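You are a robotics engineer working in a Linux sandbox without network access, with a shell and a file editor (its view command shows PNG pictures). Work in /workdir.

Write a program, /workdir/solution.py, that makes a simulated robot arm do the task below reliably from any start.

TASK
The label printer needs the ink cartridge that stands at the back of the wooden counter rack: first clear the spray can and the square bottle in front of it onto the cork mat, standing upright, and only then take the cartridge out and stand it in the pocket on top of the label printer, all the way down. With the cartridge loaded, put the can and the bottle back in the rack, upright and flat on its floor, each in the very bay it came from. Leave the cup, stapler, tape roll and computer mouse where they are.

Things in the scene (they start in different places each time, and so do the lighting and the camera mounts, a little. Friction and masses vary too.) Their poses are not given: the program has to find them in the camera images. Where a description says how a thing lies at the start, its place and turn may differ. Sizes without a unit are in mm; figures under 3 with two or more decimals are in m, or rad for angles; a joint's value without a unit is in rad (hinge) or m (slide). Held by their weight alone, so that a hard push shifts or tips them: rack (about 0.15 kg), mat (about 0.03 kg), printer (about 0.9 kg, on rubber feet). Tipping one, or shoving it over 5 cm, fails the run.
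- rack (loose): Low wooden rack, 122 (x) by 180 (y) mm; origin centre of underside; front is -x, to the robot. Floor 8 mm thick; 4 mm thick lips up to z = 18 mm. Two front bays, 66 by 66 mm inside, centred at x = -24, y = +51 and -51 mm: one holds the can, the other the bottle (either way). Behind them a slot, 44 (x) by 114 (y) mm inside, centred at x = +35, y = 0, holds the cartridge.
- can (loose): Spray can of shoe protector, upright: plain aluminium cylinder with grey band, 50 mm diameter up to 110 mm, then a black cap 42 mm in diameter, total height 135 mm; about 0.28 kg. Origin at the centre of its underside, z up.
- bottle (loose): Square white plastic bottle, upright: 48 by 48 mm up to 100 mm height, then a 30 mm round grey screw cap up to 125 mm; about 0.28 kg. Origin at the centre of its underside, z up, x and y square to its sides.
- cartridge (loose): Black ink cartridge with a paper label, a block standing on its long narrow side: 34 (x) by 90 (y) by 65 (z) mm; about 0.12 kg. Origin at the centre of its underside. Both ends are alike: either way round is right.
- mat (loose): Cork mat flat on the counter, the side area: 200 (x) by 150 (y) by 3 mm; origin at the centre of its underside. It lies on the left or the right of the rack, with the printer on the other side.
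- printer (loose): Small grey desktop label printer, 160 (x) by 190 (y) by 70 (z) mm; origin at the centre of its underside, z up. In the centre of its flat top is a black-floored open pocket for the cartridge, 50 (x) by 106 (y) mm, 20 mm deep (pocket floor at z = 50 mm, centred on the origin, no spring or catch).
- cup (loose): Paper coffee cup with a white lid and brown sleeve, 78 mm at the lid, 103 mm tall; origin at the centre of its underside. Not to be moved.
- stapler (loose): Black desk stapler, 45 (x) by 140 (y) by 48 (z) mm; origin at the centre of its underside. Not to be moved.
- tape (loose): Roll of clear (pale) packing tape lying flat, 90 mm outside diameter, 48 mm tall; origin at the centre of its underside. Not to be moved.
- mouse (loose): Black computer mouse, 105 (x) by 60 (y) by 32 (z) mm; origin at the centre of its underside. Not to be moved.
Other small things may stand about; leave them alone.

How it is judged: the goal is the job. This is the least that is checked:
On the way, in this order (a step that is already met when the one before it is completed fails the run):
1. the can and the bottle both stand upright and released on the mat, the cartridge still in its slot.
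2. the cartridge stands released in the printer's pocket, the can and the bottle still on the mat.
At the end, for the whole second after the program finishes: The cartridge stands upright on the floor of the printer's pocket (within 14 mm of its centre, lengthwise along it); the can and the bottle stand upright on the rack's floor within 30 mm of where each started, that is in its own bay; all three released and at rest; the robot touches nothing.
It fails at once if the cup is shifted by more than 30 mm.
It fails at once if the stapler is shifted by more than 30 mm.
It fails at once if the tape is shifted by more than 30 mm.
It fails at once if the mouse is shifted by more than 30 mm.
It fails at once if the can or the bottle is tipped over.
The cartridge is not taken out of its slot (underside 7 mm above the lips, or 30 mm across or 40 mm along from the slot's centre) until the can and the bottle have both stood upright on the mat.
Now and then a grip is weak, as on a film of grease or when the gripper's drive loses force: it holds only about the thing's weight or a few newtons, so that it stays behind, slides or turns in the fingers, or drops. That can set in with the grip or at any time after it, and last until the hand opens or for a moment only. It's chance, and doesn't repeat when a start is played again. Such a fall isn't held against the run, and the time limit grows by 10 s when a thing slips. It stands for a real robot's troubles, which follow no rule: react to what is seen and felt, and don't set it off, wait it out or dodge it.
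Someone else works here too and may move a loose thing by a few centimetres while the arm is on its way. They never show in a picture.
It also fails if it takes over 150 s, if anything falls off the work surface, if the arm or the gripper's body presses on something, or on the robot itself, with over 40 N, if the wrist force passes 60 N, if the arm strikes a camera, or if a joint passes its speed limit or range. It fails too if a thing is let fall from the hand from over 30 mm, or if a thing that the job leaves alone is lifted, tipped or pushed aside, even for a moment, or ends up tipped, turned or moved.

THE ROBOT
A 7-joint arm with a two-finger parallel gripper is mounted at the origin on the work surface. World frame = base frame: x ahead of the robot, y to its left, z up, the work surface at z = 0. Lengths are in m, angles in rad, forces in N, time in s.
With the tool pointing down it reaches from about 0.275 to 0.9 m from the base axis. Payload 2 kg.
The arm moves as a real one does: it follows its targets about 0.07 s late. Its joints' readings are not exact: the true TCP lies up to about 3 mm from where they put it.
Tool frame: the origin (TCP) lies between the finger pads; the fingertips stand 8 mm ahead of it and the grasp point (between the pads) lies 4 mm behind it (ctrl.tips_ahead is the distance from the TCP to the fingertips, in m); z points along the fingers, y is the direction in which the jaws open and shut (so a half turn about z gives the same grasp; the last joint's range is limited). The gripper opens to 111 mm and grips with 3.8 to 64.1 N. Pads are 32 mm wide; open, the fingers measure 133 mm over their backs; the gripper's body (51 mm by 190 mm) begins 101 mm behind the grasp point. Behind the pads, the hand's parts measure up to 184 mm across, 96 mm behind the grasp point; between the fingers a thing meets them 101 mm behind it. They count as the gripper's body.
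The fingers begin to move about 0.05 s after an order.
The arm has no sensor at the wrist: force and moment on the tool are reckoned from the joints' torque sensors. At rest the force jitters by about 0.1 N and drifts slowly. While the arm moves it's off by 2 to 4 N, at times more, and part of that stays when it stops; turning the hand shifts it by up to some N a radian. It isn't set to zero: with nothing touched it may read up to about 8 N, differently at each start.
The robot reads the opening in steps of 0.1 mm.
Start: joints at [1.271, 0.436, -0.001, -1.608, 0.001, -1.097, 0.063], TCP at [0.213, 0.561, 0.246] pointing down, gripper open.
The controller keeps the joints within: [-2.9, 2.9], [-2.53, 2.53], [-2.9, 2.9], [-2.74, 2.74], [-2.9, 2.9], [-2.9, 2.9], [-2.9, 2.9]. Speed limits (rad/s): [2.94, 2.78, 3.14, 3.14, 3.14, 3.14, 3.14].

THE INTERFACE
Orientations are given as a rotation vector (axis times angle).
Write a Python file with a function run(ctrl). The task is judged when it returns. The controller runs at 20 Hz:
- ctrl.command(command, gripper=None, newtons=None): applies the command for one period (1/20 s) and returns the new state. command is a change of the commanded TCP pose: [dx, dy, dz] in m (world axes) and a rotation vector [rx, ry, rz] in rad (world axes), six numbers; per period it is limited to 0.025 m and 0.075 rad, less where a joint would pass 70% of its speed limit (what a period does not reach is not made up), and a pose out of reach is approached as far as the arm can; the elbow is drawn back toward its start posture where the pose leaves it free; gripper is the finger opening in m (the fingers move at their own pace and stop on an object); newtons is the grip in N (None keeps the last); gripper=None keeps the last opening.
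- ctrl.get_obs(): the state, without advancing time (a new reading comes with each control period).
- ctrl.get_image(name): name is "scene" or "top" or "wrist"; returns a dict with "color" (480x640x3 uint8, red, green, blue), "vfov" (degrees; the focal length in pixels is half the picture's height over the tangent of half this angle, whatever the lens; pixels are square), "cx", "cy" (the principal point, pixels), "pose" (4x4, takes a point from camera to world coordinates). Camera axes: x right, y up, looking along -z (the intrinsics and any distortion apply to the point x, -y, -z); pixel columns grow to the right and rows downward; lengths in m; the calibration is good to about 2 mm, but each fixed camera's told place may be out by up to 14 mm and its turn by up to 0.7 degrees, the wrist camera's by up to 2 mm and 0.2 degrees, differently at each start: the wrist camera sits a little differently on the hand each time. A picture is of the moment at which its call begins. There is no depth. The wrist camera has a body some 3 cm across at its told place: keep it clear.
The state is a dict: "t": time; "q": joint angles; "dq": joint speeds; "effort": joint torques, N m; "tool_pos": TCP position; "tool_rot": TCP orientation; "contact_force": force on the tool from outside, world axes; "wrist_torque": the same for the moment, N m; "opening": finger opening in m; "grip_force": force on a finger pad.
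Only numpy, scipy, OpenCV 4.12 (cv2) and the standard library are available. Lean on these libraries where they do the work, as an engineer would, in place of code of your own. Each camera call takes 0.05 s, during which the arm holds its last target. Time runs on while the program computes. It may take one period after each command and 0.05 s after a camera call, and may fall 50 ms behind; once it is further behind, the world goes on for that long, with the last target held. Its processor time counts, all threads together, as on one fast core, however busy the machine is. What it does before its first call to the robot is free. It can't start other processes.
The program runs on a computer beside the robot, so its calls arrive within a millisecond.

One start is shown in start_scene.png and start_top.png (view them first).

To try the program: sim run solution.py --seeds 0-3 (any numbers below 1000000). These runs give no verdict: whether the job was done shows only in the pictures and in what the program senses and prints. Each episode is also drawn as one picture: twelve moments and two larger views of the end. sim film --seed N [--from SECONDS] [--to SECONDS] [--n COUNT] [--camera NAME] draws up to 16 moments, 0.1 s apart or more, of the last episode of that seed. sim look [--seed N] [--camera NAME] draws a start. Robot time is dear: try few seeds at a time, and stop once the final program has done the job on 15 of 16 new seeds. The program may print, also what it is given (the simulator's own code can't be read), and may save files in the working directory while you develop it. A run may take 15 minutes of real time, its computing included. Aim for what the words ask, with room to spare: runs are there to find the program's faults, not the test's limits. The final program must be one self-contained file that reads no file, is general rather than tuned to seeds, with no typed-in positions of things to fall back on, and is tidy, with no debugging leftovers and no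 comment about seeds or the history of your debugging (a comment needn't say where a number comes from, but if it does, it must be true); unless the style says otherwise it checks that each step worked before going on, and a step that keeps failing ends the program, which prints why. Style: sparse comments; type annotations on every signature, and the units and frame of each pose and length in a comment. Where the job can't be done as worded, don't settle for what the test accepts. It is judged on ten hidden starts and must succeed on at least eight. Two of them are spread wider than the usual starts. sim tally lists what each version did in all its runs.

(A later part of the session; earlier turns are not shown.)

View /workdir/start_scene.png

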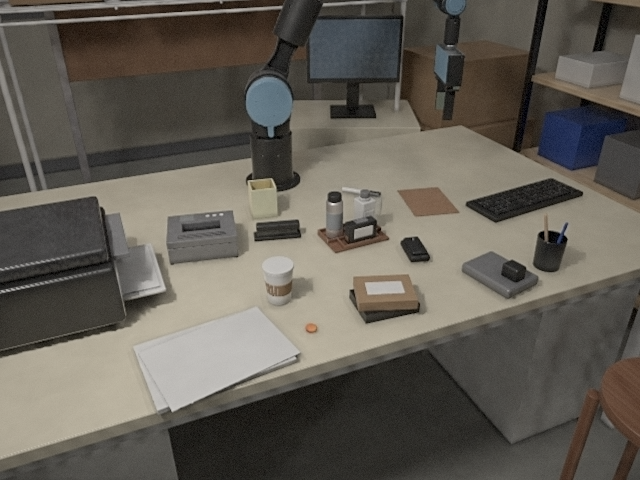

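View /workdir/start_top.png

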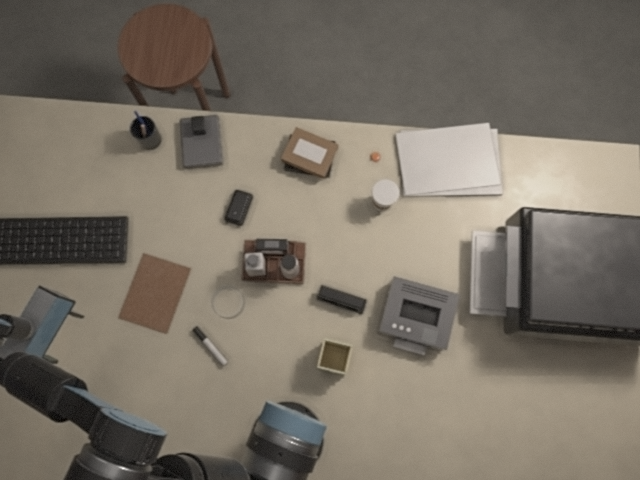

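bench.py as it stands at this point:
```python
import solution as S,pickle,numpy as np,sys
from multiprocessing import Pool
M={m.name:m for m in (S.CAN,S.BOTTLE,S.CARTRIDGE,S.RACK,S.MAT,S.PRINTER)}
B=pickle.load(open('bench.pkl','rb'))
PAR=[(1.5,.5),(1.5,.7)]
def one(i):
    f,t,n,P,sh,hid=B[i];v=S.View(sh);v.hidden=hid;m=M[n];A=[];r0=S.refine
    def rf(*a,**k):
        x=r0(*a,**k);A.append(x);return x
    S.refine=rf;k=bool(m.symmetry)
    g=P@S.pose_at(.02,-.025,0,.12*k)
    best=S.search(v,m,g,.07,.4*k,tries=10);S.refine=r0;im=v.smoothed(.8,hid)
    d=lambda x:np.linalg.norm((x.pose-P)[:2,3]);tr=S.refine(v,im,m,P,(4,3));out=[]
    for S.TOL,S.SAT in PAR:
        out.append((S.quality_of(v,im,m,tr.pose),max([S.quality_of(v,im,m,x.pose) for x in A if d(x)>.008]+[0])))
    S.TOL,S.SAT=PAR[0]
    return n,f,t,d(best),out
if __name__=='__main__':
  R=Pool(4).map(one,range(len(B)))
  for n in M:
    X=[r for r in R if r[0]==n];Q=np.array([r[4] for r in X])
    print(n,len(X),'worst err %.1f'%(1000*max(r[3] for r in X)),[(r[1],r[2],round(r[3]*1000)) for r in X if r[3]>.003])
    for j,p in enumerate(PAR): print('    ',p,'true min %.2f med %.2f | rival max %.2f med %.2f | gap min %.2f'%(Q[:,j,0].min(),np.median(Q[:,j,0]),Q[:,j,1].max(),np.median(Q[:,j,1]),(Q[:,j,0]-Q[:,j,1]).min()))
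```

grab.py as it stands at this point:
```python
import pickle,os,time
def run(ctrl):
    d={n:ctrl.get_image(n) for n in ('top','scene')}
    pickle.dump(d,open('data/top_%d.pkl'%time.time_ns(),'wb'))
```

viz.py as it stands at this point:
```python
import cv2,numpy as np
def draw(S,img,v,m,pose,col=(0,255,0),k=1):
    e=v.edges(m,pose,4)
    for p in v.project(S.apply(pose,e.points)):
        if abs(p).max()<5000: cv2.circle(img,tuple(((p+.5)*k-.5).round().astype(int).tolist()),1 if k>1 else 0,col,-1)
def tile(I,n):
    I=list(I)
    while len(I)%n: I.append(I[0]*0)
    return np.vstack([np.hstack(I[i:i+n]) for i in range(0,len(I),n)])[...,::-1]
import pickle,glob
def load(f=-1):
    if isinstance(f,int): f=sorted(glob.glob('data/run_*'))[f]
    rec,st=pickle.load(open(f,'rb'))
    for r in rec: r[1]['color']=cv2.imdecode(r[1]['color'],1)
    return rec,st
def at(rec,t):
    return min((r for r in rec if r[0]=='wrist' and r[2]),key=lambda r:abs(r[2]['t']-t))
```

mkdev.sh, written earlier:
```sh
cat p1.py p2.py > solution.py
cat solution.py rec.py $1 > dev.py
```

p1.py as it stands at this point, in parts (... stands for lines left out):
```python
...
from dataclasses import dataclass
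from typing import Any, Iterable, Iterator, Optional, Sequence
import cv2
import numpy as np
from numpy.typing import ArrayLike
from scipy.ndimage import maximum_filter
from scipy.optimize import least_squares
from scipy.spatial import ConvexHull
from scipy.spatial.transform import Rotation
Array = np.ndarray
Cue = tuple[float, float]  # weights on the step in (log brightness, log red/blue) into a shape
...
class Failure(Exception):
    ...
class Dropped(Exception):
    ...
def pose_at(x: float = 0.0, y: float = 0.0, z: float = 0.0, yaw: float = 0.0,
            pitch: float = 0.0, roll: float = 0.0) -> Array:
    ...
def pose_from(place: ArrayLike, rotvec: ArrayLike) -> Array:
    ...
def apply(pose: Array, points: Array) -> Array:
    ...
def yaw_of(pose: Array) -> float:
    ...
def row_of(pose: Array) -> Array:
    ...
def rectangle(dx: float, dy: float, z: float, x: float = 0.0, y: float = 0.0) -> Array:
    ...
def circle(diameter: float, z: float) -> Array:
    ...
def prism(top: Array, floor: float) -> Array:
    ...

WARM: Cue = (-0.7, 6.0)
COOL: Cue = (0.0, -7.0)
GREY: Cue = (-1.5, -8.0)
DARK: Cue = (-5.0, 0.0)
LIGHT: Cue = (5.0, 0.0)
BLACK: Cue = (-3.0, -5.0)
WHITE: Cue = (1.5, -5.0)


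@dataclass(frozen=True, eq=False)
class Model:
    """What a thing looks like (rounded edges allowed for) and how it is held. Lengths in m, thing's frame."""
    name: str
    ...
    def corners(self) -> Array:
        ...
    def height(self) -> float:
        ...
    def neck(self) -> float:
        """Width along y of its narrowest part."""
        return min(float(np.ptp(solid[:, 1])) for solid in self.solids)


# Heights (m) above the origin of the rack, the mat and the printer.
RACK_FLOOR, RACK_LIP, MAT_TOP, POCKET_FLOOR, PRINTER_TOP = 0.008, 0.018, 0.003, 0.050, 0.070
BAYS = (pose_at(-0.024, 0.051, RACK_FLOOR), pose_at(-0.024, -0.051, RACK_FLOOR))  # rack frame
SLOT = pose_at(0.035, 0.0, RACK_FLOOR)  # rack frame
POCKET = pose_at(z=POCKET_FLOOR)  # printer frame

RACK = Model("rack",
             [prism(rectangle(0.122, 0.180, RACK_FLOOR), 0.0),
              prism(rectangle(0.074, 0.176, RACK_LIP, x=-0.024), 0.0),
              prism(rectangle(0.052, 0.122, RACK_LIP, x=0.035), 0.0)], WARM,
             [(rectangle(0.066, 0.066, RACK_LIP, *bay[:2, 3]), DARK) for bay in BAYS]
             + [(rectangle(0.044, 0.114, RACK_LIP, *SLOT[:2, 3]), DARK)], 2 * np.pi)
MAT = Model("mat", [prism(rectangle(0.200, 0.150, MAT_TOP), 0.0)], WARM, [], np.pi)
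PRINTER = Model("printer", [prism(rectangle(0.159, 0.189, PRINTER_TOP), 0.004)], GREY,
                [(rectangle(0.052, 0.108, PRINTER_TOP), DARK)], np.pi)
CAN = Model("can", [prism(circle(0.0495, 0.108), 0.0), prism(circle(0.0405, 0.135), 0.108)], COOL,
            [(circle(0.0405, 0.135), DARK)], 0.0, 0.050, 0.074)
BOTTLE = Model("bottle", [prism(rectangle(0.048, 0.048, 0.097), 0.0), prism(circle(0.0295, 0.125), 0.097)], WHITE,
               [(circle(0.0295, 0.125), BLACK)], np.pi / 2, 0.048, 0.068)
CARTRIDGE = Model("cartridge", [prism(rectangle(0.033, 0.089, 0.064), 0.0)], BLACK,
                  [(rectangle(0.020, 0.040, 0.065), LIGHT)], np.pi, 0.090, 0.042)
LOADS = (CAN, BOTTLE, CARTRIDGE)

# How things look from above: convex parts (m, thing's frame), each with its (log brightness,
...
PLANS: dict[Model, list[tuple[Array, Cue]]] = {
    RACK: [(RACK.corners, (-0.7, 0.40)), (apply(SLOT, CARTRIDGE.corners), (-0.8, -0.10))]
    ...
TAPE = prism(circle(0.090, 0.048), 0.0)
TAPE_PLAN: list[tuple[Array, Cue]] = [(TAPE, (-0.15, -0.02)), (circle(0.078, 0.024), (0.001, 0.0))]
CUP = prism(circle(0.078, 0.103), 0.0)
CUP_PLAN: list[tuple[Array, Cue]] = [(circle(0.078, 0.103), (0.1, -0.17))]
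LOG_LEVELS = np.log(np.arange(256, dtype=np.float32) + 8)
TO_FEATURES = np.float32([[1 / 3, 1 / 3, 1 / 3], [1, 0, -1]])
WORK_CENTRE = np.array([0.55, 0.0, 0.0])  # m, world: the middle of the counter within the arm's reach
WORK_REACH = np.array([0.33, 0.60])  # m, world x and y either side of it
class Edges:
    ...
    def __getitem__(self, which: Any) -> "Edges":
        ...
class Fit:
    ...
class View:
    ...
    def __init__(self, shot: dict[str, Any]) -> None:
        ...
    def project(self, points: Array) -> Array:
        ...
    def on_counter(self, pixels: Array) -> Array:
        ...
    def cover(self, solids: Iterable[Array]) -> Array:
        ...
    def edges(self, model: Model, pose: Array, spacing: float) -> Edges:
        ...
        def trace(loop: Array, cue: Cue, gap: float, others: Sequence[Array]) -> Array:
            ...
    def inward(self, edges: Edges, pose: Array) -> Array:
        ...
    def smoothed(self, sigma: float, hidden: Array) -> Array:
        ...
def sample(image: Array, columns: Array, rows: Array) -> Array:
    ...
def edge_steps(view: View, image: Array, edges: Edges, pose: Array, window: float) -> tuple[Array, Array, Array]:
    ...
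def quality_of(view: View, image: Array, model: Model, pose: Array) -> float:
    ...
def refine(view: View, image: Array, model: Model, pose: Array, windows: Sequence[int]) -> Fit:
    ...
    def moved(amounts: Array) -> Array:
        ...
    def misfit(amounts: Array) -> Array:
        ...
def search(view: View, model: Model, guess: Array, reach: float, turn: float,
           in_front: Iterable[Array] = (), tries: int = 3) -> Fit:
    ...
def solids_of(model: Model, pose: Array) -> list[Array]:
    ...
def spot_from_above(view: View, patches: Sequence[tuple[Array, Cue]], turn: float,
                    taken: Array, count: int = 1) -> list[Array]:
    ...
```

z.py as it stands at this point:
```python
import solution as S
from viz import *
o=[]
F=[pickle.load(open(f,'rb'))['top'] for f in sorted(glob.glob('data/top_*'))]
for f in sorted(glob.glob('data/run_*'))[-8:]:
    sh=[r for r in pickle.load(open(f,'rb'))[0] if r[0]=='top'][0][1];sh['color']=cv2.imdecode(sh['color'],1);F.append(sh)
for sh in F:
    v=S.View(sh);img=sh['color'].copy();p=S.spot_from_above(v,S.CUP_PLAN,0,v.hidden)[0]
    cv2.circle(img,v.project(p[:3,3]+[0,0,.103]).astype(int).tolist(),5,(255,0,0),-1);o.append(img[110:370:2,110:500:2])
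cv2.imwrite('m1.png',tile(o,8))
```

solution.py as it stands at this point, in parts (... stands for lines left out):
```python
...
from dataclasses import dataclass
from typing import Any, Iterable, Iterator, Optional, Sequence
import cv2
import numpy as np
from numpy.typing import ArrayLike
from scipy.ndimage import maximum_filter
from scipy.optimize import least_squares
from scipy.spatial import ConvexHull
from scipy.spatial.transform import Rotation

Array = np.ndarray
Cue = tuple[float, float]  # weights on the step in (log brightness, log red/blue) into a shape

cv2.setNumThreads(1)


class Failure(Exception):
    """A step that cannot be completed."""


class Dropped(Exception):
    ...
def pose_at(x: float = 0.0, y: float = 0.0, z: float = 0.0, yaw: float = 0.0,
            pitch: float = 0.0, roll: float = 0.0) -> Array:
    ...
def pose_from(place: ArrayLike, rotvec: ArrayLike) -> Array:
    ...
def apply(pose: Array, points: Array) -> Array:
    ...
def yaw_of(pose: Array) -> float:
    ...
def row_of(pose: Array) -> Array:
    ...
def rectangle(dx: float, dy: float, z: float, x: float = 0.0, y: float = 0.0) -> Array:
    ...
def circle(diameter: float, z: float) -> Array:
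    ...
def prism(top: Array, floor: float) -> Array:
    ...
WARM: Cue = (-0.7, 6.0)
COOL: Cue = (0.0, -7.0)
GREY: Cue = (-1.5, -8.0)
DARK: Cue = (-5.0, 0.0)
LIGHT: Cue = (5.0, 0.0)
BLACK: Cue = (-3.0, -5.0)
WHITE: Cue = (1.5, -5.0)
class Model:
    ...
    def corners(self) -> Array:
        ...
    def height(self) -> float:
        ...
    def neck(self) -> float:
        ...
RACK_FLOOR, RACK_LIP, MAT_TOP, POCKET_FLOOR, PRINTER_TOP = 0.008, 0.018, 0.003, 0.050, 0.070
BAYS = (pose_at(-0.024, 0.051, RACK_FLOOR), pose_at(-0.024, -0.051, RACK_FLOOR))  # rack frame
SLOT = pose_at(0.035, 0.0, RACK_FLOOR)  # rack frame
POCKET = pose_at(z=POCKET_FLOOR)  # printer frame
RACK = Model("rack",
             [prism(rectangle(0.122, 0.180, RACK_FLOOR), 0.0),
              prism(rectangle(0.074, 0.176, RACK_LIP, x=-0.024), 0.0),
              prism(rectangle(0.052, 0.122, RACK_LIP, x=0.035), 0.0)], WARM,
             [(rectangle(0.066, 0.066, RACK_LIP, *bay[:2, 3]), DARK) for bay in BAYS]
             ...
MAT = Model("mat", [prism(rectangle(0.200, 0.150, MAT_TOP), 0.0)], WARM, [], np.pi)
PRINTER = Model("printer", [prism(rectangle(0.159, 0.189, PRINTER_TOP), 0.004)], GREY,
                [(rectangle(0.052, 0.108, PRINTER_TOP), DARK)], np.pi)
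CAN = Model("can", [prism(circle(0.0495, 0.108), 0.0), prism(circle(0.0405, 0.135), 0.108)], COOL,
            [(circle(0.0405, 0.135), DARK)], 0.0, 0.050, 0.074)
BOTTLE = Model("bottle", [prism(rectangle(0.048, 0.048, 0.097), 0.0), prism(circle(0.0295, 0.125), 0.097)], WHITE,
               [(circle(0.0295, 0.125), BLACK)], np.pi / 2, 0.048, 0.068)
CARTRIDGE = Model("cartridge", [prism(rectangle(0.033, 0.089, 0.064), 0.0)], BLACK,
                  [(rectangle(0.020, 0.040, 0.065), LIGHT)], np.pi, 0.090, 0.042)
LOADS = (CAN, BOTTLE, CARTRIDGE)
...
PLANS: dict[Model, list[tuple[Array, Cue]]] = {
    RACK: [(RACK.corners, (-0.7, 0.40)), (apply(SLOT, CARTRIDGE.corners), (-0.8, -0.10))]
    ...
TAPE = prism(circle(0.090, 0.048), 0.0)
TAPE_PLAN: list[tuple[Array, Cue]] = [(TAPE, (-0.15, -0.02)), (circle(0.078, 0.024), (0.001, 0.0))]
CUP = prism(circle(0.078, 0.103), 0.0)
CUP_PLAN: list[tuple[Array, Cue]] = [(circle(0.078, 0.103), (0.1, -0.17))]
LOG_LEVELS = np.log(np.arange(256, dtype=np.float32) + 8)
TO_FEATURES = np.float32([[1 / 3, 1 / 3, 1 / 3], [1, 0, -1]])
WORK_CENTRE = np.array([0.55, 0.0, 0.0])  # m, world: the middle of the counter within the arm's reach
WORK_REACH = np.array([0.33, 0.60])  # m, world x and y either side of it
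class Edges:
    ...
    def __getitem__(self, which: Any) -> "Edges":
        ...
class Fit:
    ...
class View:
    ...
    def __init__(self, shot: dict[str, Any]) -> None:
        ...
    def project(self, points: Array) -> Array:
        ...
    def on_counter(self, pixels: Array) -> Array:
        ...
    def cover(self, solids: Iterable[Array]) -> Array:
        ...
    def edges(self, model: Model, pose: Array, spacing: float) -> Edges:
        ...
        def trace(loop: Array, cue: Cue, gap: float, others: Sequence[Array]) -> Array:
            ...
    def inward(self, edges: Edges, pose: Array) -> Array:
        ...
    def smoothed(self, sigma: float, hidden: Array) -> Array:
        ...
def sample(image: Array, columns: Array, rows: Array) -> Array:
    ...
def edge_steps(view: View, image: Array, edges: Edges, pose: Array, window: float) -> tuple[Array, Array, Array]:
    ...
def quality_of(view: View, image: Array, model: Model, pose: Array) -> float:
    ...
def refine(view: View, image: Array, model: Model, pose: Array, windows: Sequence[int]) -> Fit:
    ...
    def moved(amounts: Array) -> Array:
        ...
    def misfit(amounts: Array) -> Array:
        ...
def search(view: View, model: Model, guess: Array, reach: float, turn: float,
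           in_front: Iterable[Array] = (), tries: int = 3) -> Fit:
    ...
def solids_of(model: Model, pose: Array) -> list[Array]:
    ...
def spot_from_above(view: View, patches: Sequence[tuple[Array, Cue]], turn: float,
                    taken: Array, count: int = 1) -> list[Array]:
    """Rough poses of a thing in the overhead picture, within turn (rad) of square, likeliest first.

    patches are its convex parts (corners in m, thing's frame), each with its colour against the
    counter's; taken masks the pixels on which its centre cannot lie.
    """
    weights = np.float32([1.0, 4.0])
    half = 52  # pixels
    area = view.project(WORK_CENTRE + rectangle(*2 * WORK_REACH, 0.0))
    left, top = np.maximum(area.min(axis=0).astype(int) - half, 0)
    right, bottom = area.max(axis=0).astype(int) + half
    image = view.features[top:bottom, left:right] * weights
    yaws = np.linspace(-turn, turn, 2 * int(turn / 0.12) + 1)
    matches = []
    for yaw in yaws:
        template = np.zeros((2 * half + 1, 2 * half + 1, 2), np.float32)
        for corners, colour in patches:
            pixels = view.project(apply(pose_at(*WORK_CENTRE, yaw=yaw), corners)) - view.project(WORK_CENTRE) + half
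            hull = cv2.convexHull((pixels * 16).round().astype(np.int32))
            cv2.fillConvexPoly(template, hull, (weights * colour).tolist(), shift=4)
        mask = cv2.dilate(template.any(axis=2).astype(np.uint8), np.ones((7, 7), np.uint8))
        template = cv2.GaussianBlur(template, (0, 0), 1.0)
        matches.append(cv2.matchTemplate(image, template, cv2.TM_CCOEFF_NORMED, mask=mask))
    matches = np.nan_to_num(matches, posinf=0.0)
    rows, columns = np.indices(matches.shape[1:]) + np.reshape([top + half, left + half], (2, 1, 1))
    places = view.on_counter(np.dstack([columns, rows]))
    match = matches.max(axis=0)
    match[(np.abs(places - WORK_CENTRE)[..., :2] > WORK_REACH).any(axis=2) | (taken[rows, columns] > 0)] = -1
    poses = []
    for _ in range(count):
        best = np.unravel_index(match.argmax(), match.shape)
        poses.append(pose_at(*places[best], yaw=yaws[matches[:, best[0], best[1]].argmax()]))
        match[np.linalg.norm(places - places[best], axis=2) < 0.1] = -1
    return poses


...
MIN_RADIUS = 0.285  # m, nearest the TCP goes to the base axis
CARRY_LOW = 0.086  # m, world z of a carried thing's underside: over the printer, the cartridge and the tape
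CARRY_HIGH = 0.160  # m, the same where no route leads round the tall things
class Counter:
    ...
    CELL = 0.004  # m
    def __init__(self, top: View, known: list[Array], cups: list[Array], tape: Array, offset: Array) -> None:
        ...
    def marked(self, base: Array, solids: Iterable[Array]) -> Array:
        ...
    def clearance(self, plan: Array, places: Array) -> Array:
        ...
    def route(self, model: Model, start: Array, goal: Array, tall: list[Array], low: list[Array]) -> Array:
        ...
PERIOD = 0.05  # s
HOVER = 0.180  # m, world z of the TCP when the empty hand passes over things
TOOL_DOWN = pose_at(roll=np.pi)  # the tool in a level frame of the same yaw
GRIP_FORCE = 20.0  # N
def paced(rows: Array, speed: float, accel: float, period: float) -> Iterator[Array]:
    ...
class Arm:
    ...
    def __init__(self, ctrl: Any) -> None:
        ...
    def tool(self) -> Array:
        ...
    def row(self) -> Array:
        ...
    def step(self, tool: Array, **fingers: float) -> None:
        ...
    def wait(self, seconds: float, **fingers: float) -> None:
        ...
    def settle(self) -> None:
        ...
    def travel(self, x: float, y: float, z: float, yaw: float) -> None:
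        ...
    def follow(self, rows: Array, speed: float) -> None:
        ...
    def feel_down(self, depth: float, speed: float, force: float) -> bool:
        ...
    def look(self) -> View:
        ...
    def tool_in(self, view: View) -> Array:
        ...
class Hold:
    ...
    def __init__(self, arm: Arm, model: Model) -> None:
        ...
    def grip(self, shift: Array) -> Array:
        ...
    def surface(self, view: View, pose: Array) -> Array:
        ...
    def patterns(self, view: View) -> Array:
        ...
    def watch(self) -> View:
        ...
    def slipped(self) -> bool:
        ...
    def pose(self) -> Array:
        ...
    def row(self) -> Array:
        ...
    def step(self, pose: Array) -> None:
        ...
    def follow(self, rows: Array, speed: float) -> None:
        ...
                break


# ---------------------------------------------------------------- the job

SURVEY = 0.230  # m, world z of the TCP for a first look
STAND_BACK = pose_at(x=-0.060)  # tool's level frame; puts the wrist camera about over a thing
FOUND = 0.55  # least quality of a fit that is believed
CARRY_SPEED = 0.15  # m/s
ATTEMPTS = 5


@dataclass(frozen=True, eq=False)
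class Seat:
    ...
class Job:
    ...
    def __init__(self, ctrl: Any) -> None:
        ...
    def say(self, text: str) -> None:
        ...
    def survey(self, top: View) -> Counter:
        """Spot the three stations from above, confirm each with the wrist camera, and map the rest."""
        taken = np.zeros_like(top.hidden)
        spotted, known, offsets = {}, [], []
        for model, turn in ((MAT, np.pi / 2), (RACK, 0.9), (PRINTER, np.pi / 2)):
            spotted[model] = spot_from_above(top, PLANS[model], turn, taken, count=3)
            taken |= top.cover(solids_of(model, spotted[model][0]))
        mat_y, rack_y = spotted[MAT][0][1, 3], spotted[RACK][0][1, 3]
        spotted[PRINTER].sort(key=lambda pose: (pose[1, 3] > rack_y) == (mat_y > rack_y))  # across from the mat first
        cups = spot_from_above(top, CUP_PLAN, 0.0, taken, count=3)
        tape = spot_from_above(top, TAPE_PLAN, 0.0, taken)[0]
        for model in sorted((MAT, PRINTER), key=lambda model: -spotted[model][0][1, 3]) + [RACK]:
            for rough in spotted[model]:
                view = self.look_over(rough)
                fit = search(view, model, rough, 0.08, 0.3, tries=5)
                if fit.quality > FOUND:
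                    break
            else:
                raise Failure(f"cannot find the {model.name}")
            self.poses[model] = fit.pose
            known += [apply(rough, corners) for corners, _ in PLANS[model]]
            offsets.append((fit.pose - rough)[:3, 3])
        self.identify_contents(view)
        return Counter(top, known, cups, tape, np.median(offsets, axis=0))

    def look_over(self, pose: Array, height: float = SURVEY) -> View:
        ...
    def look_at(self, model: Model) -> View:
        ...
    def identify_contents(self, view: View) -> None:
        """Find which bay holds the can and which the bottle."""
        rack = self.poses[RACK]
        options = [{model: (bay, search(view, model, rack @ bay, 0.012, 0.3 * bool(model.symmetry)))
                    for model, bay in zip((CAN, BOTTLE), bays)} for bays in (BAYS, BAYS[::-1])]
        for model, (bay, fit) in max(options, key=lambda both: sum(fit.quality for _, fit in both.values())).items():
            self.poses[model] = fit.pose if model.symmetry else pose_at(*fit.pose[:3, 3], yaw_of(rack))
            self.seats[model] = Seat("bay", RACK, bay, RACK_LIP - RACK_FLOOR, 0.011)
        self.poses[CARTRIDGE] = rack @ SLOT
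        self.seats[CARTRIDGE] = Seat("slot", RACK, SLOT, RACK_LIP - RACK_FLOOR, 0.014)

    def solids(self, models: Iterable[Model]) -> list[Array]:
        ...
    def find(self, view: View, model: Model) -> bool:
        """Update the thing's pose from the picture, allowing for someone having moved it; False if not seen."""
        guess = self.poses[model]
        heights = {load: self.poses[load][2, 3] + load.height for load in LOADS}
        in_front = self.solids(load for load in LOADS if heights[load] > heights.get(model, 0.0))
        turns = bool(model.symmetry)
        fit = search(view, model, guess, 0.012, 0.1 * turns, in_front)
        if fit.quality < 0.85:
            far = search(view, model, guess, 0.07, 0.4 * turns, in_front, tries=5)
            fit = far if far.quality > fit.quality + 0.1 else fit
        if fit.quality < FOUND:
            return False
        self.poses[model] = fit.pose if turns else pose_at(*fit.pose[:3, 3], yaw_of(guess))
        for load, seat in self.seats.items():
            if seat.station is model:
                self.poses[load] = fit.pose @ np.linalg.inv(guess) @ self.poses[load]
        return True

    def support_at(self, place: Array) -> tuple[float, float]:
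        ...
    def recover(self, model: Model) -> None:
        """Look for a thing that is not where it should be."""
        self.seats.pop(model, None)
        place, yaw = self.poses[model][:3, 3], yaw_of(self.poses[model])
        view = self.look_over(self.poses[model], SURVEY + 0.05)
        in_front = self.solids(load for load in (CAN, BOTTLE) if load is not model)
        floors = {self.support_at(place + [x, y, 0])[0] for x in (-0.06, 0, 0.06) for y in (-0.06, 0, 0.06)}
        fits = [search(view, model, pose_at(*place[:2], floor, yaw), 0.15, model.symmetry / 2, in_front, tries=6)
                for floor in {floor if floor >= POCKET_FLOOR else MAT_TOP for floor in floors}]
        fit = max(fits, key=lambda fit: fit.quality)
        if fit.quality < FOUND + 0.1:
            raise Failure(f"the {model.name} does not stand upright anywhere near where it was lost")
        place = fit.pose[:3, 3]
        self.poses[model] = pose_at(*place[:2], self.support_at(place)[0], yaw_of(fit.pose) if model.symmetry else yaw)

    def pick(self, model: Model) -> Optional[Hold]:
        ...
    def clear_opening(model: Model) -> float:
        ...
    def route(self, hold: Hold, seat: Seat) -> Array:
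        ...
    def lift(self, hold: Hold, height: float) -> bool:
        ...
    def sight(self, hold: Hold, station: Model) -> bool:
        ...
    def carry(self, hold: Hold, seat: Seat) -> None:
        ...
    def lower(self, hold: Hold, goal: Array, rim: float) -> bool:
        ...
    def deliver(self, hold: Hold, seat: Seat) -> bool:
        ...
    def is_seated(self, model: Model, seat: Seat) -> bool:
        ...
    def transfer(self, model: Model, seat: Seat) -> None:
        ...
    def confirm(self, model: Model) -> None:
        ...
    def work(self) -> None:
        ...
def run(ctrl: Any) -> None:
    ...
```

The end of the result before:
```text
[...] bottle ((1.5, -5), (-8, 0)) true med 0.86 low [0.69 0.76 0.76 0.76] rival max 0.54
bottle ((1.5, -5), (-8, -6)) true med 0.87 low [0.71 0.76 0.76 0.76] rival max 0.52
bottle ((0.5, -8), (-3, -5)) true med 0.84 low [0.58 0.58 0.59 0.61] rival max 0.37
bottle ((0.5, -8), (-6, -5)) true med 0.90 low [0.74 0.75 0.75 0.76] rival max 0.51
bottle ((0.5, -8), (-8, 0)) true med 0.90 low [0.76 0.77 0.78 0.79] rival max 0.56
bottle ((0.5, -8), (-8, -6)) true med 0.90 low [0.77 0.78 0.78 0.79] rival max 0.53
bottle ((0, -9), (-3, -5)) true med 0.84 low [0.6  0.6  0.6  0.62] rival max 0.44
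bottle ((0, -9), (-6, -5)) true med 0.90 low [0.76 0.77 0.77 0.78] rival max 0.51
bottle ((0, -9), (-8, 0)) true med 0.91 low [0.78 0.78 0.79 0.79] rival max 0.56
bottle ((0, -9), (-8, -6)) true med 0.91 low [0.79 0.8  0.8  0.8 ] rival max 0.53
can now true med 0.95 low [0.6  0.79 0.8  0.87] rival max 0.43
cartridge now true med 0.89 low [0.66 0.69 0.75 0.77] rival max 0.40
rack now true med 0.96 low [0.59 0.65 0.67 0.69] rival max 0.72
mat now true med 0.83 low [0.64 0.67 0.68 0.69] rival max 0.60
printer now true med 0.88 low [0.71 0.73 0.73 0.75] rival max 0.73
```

```bash
cd /workdir; python3 - <<'E'
def R(a,b):
    global s
    assert s.count(a)==1,(a,s.count(a))
    s=s.replace(a,b)
s=open('p1.py').read()
R("WHITE: Cue = (1.5, -5.0)","WHITE: Cue = (0.3, -8.0)\nSLATE: Cue = (-6.0, -5.0)")
R("[(circle(0.0295, 0.125), BLACK)]","[(circle(0.0295, 0.125), SLATE)]")
open('p1.py','w').write(s)
s=open('p2.py').read()
R("FOUND = 0.55  # least quality of a fit that is believed","FOUND = 0.50  # least quality of a fit that is believed\nSURE = 0.65  # the same where something else might be taken for the thing")
R("fit.quality < FOUND + 0.1","fit.quality < SURE")
R("if fit.quality > FOUND:","if fit.quality > (SURE if model is PRINTER else FOUND):")
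R("fit.quality + 0.1 else","fit.quality + 0.05 else")
open('p2.py','w').write(s)
E
sh mkdev.sh; sed -i 's/^PAR=.*/PAR=[(1.5,.6)]/' bench.py; OMP_NUM_THREADS=1 python3 bench.py; python3 -c "
import solution as S,pickle
print(sorted(round(S.search(S.View(sh),S.PRINTER,P,.08,.3,tries=5).quality,2) for f,t,n,P,sh,h in pickle.load(open('bench.pkl','rb')) if n=='printer' and t<9))"
```

```text
can 51 worst err 0.5 []
     (1.5, 0.6) true min 0.60 med 0.95 | rival max 0.62 med 0.44 | gap min 0.10
bottle 53 worst err 1.6 []
     (1.5, 0.6) true min 0.74 med 0.90 | rival max 0.65 med 0.42 | gap min 0.24
cartridge 27 worst err 3.1 [('886917', 52.79, 3)]
     (1.5, 0.6) true min 0.66 med 0.89 | rival max 0.50 med 0.42 | gap min 0.28
rack 75 worst err 0.4 []
     (1.5, 0.6) true min 0.59 med 0.96 | rival max 0.72 med 0.55 | gap min 0.14
mat 81 worst err 0.6 []
     (1.5, 0.6) true min 0.64 med 0.83 | rival max 0.62 med 0.47 | gap min 0.19
printer 39 worst err 2.0 []
     (1.5, 0.6) true min 0.71 med 0.88 | rival max 0.66 med 0.51 | gap min 0.20
[0.73, 0.84, 0.85, 0.85, 0.86, 0.9, 0.9, 0.9, 0.91, 0.91, 0.92, 0.93, 0.97]
```

```bash
cd /workdir; python3 - <<'E'
s=open('p2.py').read()
a=s.index("            for rough in spotted[model]:");b=s.index("            self.poses[model] = fit.pose\n            known")
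s=s[:a]+'''            sightings = []
            for rough in spotted[model]:
                view = self.look_over(rough)
                fit = search(view, model, rough, 0.08, 0.3, tries=5)
                sightings.append((fit, rough, view))
                if fit.quality > (SURE if model is PRINTER else FOUND):
                    break
            fit, rough, view = max(sightings, key=lambda sighting: sighting[0].quality)
            if fit.quality < FOUND:
                raise Failure(f"cannot find the {model.name}")
'''+s[b:]
open('p2.py','w').write(s)
E
sh mkdev.sh; python3 -m pyflakes solution.py; sim run solution.py --seeds 3000-3007 > f1.txt 2>&1; grep -vE "stands in|printed|drawn" f1.txt
```

```text
seed 3000: ran (76.67 s, 5.02 s of it while the program computed)
  peaks (forces smoothed over 0.04 s; joint_speed as a share of its limit): {'wrist_N': 20.4, 'joint_speed': 0.34}; upsets: ['mat was moved 17 mm at 3.7 s']
      75.2 s  done
seed 3001: ran (81.66 s, 5.26 s of it while the program computed)
  peaks (forces smoothed over 0.04 s; joint_speed as a share of its limit): {'wrist_N': 20.06, 'joint_speed': 0.4}
      80.3 s  done
seed 3002: ran (81.33 s, 5.83 s of it while the program computed)
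  peaks (forces smoothed over 0.04 s; joint_speed as a share of its limit): {'wrist_N': 15.67, 'joint_speed': 0.28}
      80.0 s  done
seed 3003: ran (83.33 s, 7.68 s of it while the program computed)
  peaks (forces smoothed over 0.04 s; joint_speed as a share of its limit): {'wrist_N': 14.46, 'joint_speed': 0.31}
      81.9 s  done
seed 3004: ran (80.44 s, 5.89 s of it while the program computed)
  peaks (forces smoothed over 0.04 s; joint_speed as a share of its limit): {'wrist_N': 21.39, 'joint_speed': 0.31}
      79.1 s  done
seed 3005: ran (82.55 s, 5.65 s of it while the program computed)
  peaks (forces smoothed over 0.04 s; joint_speed as a share of its limit): {'wrist_N': 18.03, 'joint_speed': 0.31}; upsets: ['mat was moved 35 mm at 15.7 s']
      81.2 s  done
seed 3006: ran (81.52 s, 4.07 s of it while the program computed)
  peaks (forces smoothed over 0.04 s; joint_speed as a share of its limit): {'wrist_N': 17.54, 'joint_speed': 0.33}; upsets: ['mat was moved 27 mm at 13.9 s']
      80.2 s  done
seed 3007: ran (82.26 s, 4.66 s of it while the program computed)
  peaks (forces smoothed over 0.04 s; joint_speed as a share of its limit): {'wrist_N': 17.9, 'joint_speed': 0.34}; upsets: ['mat was moved 22 mm at 15.4 s']
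      80.8 s  done
8 run
```

```bash
cd /workdir; sim run solution.py --seeds 3008-3015 > f2.txt 2>&1; grep -vE "stands in|printed|drawn" f2.txt; python3 -c "
import cv2,numpy as np,glob
o=[]
for s in range(3000,3016):
    I=cv2.imread(glob.glob(f'pics/film_*_{s}.png')[0]);a=np.hstack([I[700:930,130:470],I[800:1030,740:1100]]);cv2.putText(a,str(s),(5,20),0,.6,(0,0,255),2);o.append(a)
for k in (0,1): cv2.imwrite(f'm{k+1}.png',np.vstack([np.hstack(o[i:i+2]) for i in range(8*k,8*k+8,2)]))"; sim tally | tail -20
```

View /workdir/m1.png

View /workdir/m2.png

```text
seed 3008: ran (12.99 s, 3.79 s of it while the program computed)
  peaks (forces smoothed over 0.04 s; joint_speed as a share of its limit): {'wrist_N': 1.22, 'joint_speed': 0.32}; upsets: ['mat was moved 26 mm at 4.3 s']
    stopped: cannot find the printer
seed 3009: ran (81.11 s, 5.41 s of it while the program computed)
  peaks (forces smoothed over 0.04 s; joint_speed as a share of its limit): {'wrist_N': 23.81, 'joint_speed': 0.4}; upsets: ['mat was moved 21 mm at 6.2 s']
      79.8 s  done
seed 3010: ran (84.23 s, 6.97 s of it while the program computed)
  peaks (forces smoothed over 0.04 s; joint_speed as a share of its limit): {'wrist_N': 14.19, 'joint_speed': 0.31}; upsets: ['mat was moved 18 mm at 4.1 s']
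      82.5 s  done
seed 3011: ran (77.92 s, 4.77 s of it while the program computed)
  peaks (forces smoothed over 0.04 s; joint_speed as a share of its limit): {'wrist_N': 24.17, 'joint_speed': 0.37}; upsets: ['mat was moved 27 mm at 3.4 s']
      76.5 s  done
seed 3012: ran (78.24 s, 4.59 s of it while the program computed)
  peaks (forces smoothed over 0.04 s; joint_speed as a share of its limit): {'wrist_N': 23.53, 'joint_speed': 0.39}
      76.9 s  done
seed 3013: ran (77.99 s, 3.54 s of it while the program computed)
  peaks (forces smoothed over 0.04 s; joint_speed as a share of its limit): {'wrist_N': 20.36, 'joint_speed': 0.41}
      76.6 s  done
seed 3014: ran (75.03 s, 5.08 s of it while the program computed)
  peaks (forces smoothed over 0.04 s; joint_speed as a share of its limit): {'wrist_N': 13.94, 'joint_speed': 0.28}; upsets: ['mat was moved 22 mm at 6.7 s']
      73.7 s  done
seed 3015: ran (76.83 s, 4.08 s of it while the program computed)
  peaks (forces smoothed over 0.04 s; joint_speed as a share of its limit): {'wrist_N': 24.78, 'joint_speed': 0.38}; upsets: ['mat was moved 17 mm at 3.2 s']
      75.5 s  done
8 run
version 1, probe.py: 1 runs, on seeds 1; peak wrist force 2 N, highest fall 0 mm, largest shift of a thing to be left alone 0 mm
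version 2, grab.py: 24 runs, on seeds 10-33; peak wrist force 0 N, highest fall 0 mm, largest shift of a thing to be left alone 0 mm
version 3, dev.py: 1 runs, on seeds 1; peak wrist force 29 N, highest fall 0 mm, largest shift of a thing to be left alone 3 mm
version 4, dev.py: 1 runs, on seeds 5; peak wrist force 42 N, highest fall 0 mm, largest shift of a thing to be left alone 6 mm
version 5, dev.py: 4 runs, on seeds 2,7,20,24; peak wrist force 25 N, highest fall 0 mm, largest shift of a thing to be left alone 4 mm
version 6, dev.py: 1 runs, on seeds 3; peak wrist force 4 N, highest fall 64 mm, largest shift of a thing to be left alone 310 mm
version 7, dev.py: 8 runs, on seeds 100-107; peak wrist force 24 N, highest fall 0 mm, largest shift of a thing to be left alone 575 mm
version 8, dev.py: 2 runs, on seeds 3,105; peak wrist force 31 N, highest fall 56 mm, largest shift of a thing to be left alone 491 mm
version 9, dev.py: 2 runs, on seeds 104-105; peak wrist force 23 N, highest fall 63 mm, largest shift of a thing to be left alone 491 mm
version 10, solution.py: 8 runs, on seeds 2000-2007; peak wrist force 26 N, highest fall 0 mm, largest shift of a thing to be left alone 4 mm
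version 11, dev.py: 1 runs, on seeds 2000; peak wrist force 17 N, highest fall 0 mm, largest shift of a thing to be left alone 1 mm
version 12, solution.py as it stands: 16 runs, on seeds 3000-3015; peak wrist force 25 N, highest fall 0 mm, largest shift of a thing to be left alone 5 mm
```

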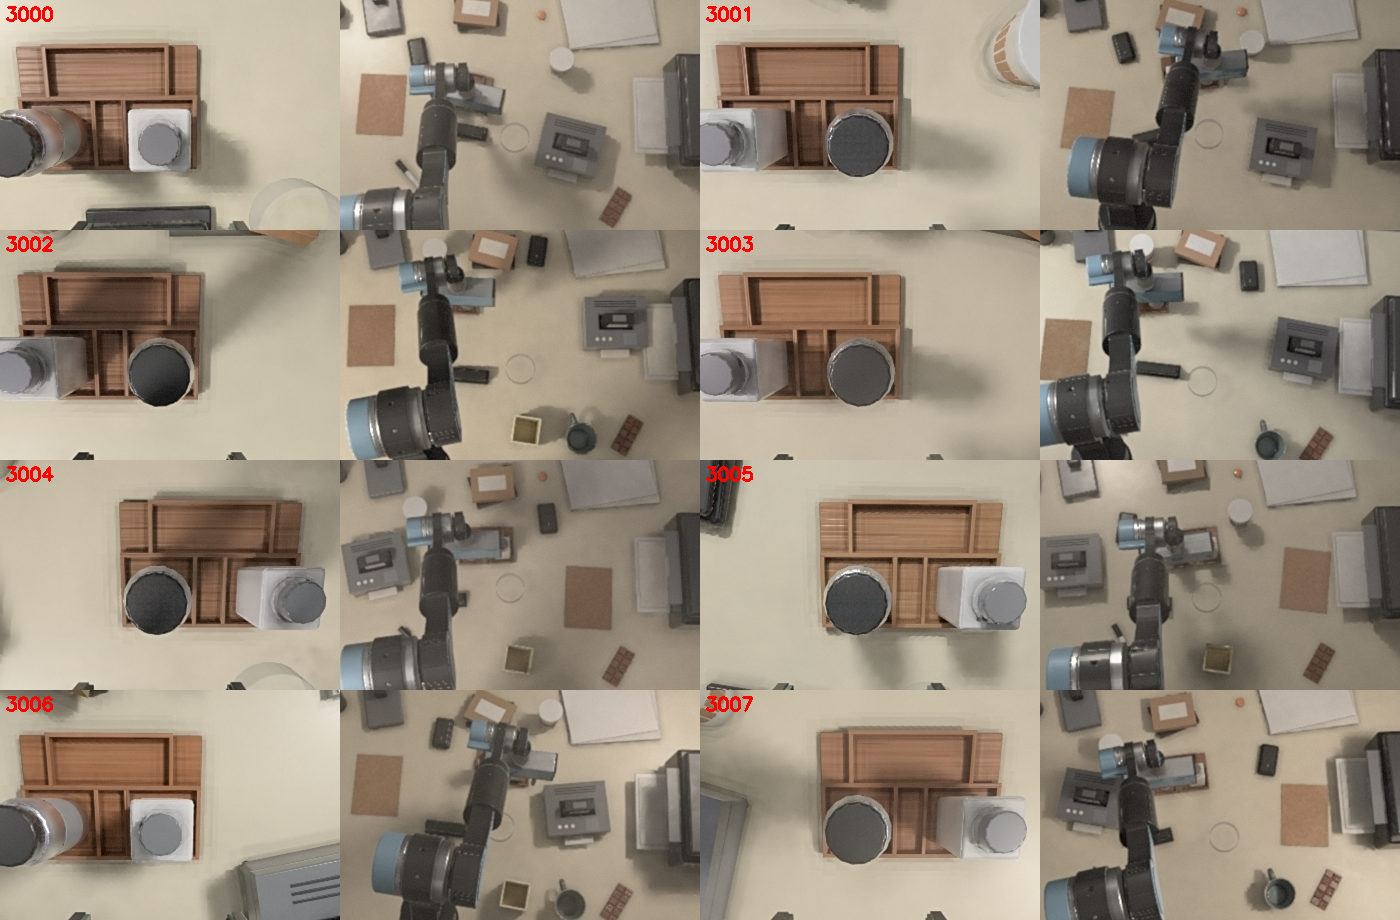

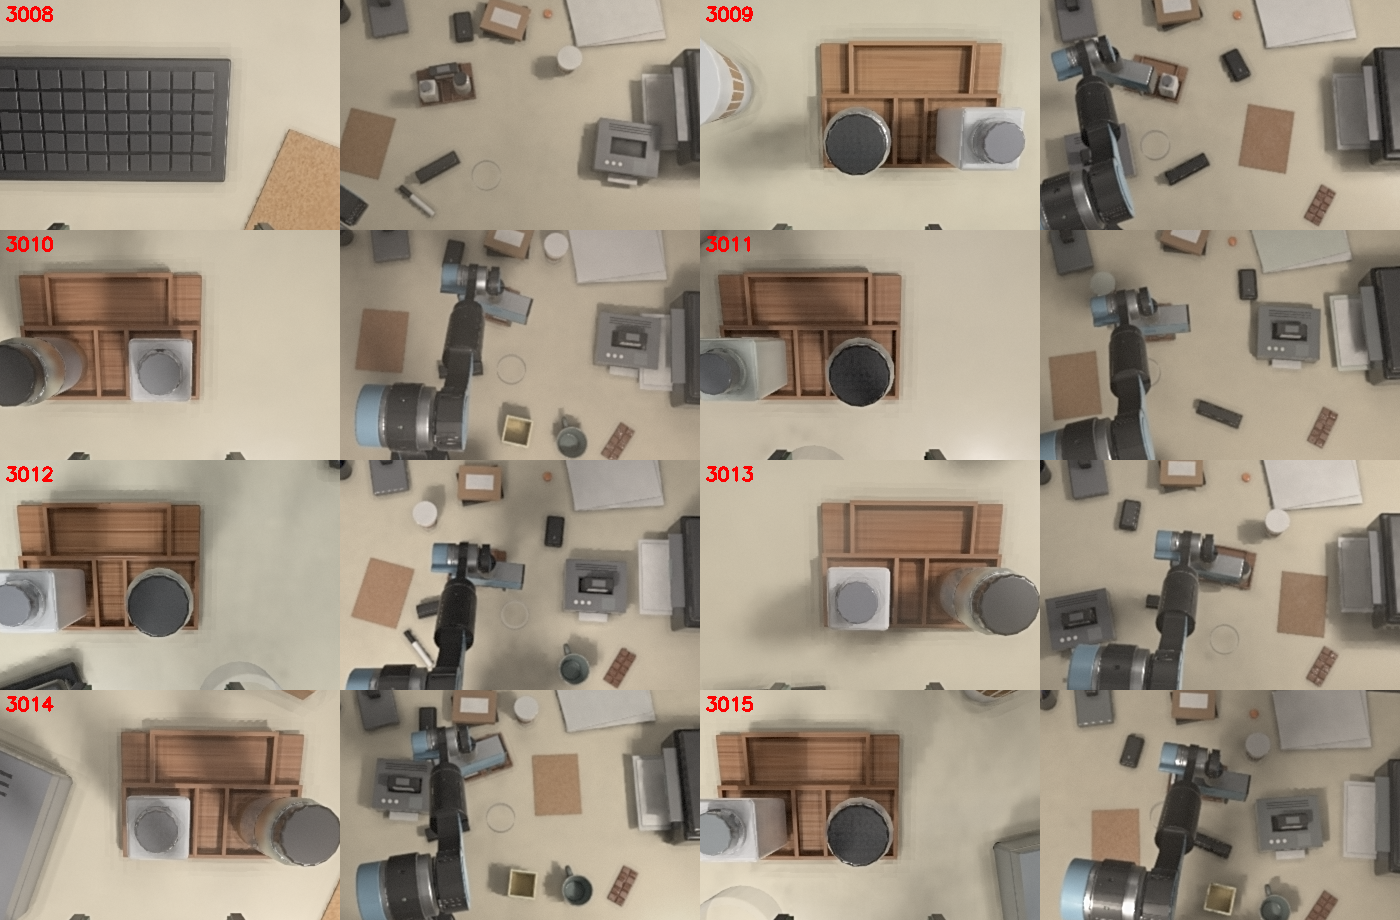

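```bash
cd /workdir; sim run grab.py --seeds 3008,3002,3010 >/dev/null; cat > z.py <<'E'
import solution as S,sys
from viz import *
from multiprocessing import Pool
from solution import *
F=[pickle.load(open(f,'rb'))['top'] for f in sorted(glob.glob('data/top_*'))][::-1]
for f in sorted(glob.glob('data/run_*'))[2:]:
    sh=[r for r in pickle.load(open(f,'rb'))[0] if r[0]=='top'][0][1];sh['color']=cv2.imdecode(sh['color'],1);F.append(sh)
pickle.dump(F,open('tops.pkl','wb'));print(len(F))
o=[]
for sh in F[:3]:
    v=View(sh);img=sh['color'].copy()
    for i,p in enumerate(spot_from_above(v,PLANS[PRINTER],1.57,v.hidden,6)):
        draw(S,img,v,PRINTER,p);cv2.putText(img,str(i),v.project(p[:3,3]).astype(int).tolist(),0,.6,(255,0,0),2)
    c=np.clip((v.features[...,1])*500+60,0,255).astype('u1')
    o+=[img[80:400],np.dstack([c]*3)[80:400]]
cv2.imwrite('m1.png',tile(o,2))
E
python3 z.py
```

View /workdir/m1.png

```text
44
```

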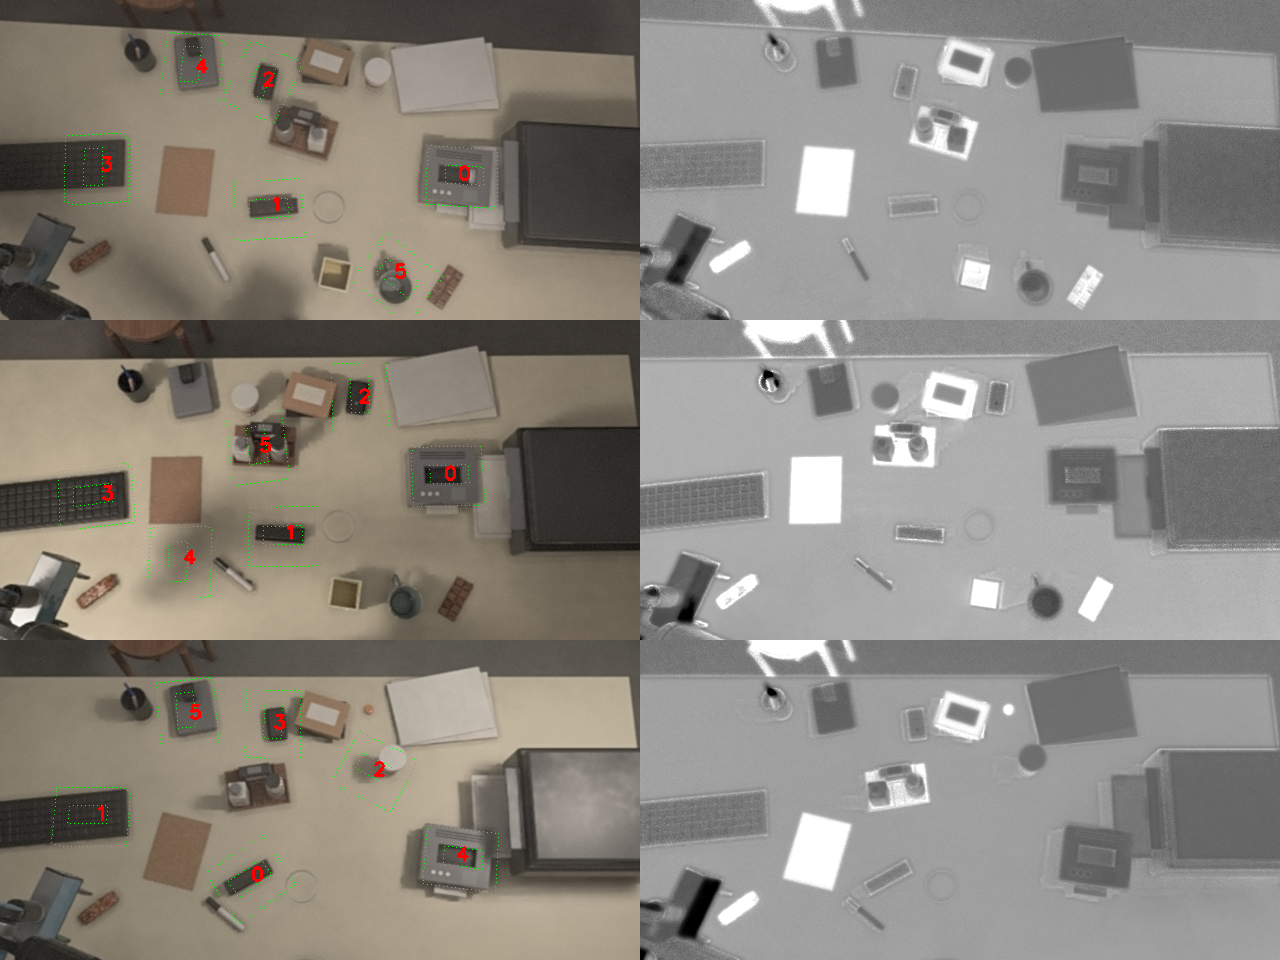

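```bash
cd /workdir; python3 - <<'E'
def R(a,b):
    global s
    assert s.count(a)==1,(a,s.count(a))
    s=s.replace(a,b)
s=open('p1.py').read()
R('''    image = view.features[top:bottom, left:right] * weights
''','''    image = view.features[top:bottom, left:right] * weights
    tint = image[..., 1] - np.median(image[..., 1])
''')
R('''        matches.append(cv2.matchTemplate(image, template, cv2.TM_CCOEFF_NORMED, mask=mask))
''','''        pattern = cv2.matchTemplate(image, template, cv2.TM_CCOEFF_NORMED, mask=mask)
        tint_error = cv2.matchTemplate(tint, template[..., 1], cv2.TM_SQDIFF, mask=mask).clip(0) / mask.sum()
        matches.append(pattern - np.sqrt(tint_error))
''')
R("(taken[rows, columns] > 0)] = -1","(taken[rows, columns] > 0)] = -np.inf")
R("axis=2) < 0.1] = -1","axis=2) < 0.1] = -np.inf")
R("np.nan_to_num(matches, posinf=0.0)","np.nan_to_num(matches, nan=-1.0, posinf=-1.0)")
open('p1.py','w').write(s)
E
sh mkdev.sh; sed 's/^        poses.append(pose_at(\*places\[best\].*/&; SC.append(match[best])/; s/^cv2.setNumThreads(1)/&; SC=[]/' solution.py > t_sol.py
cat > z.py <<'E'
import t_sol as S
from viz import *
from multiprocessing import Pool
F=pickle.load(open('tops.pkl','rb'))
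def one(sh):
    import time;t=time.process_time()
    v=S.View(sh);tk=v.hidden.copy();S.SC.clear();img=sh['color'].copy()
    for m,turn in((S.MAT,1.57),(S.RACK,.9),(S.PRINTER,1.57)):
        p=S.spot_from_above(v,S.PLANS[m],turn,tk,2)[0];tk|=v.cover(S.solids_of(m,p));cv2.polylines(img,[cv2.convexHull(v.project(S.apply(p,m.corners)).astype('i4'))],True,(0,255,0),2)
    for pl,z in((S.CUP_PLAN,.103),(S.TAPE_PLAN,.02)):
        p=S.spot_from_above(v,pl,0,tk,2)[0];cv2.circle(img,v.project(p[:3,3]+[0,0,z]).astype(int).tolist(),5,(255,0,0),-1)
    return list(S.SC)+[time.process_time()-t],img[110:370:2,110:510:2]
R=Pool(4).map(one,F);A=np.array([r[0] for r in R])
for i,n in enumerate('mat rack printer cup tape'.split()): print(n,np.sort(A[:,2*i]-A[:,2*i+1])[:5].round(2))
print(A[:,-1].max());cv2.imwrite('m1.png',tile([r[1] for r in R],8))
E
OMP_NUM_THREADS=1 python3 z.py
```

View /workdir/m1.png

```text
mat [0.98 0.98 0.98 0.98 0.99]
rack [0.42 0.5  0.51 0.51 0.53]
printer [0.19 0.28 0.31 0.32 0.34]
cup [0.03 0.06 0.07 0.08 0.08]
tape [0.   0.01 0.01 0.01 0.1 ]
5.127086263999999
```

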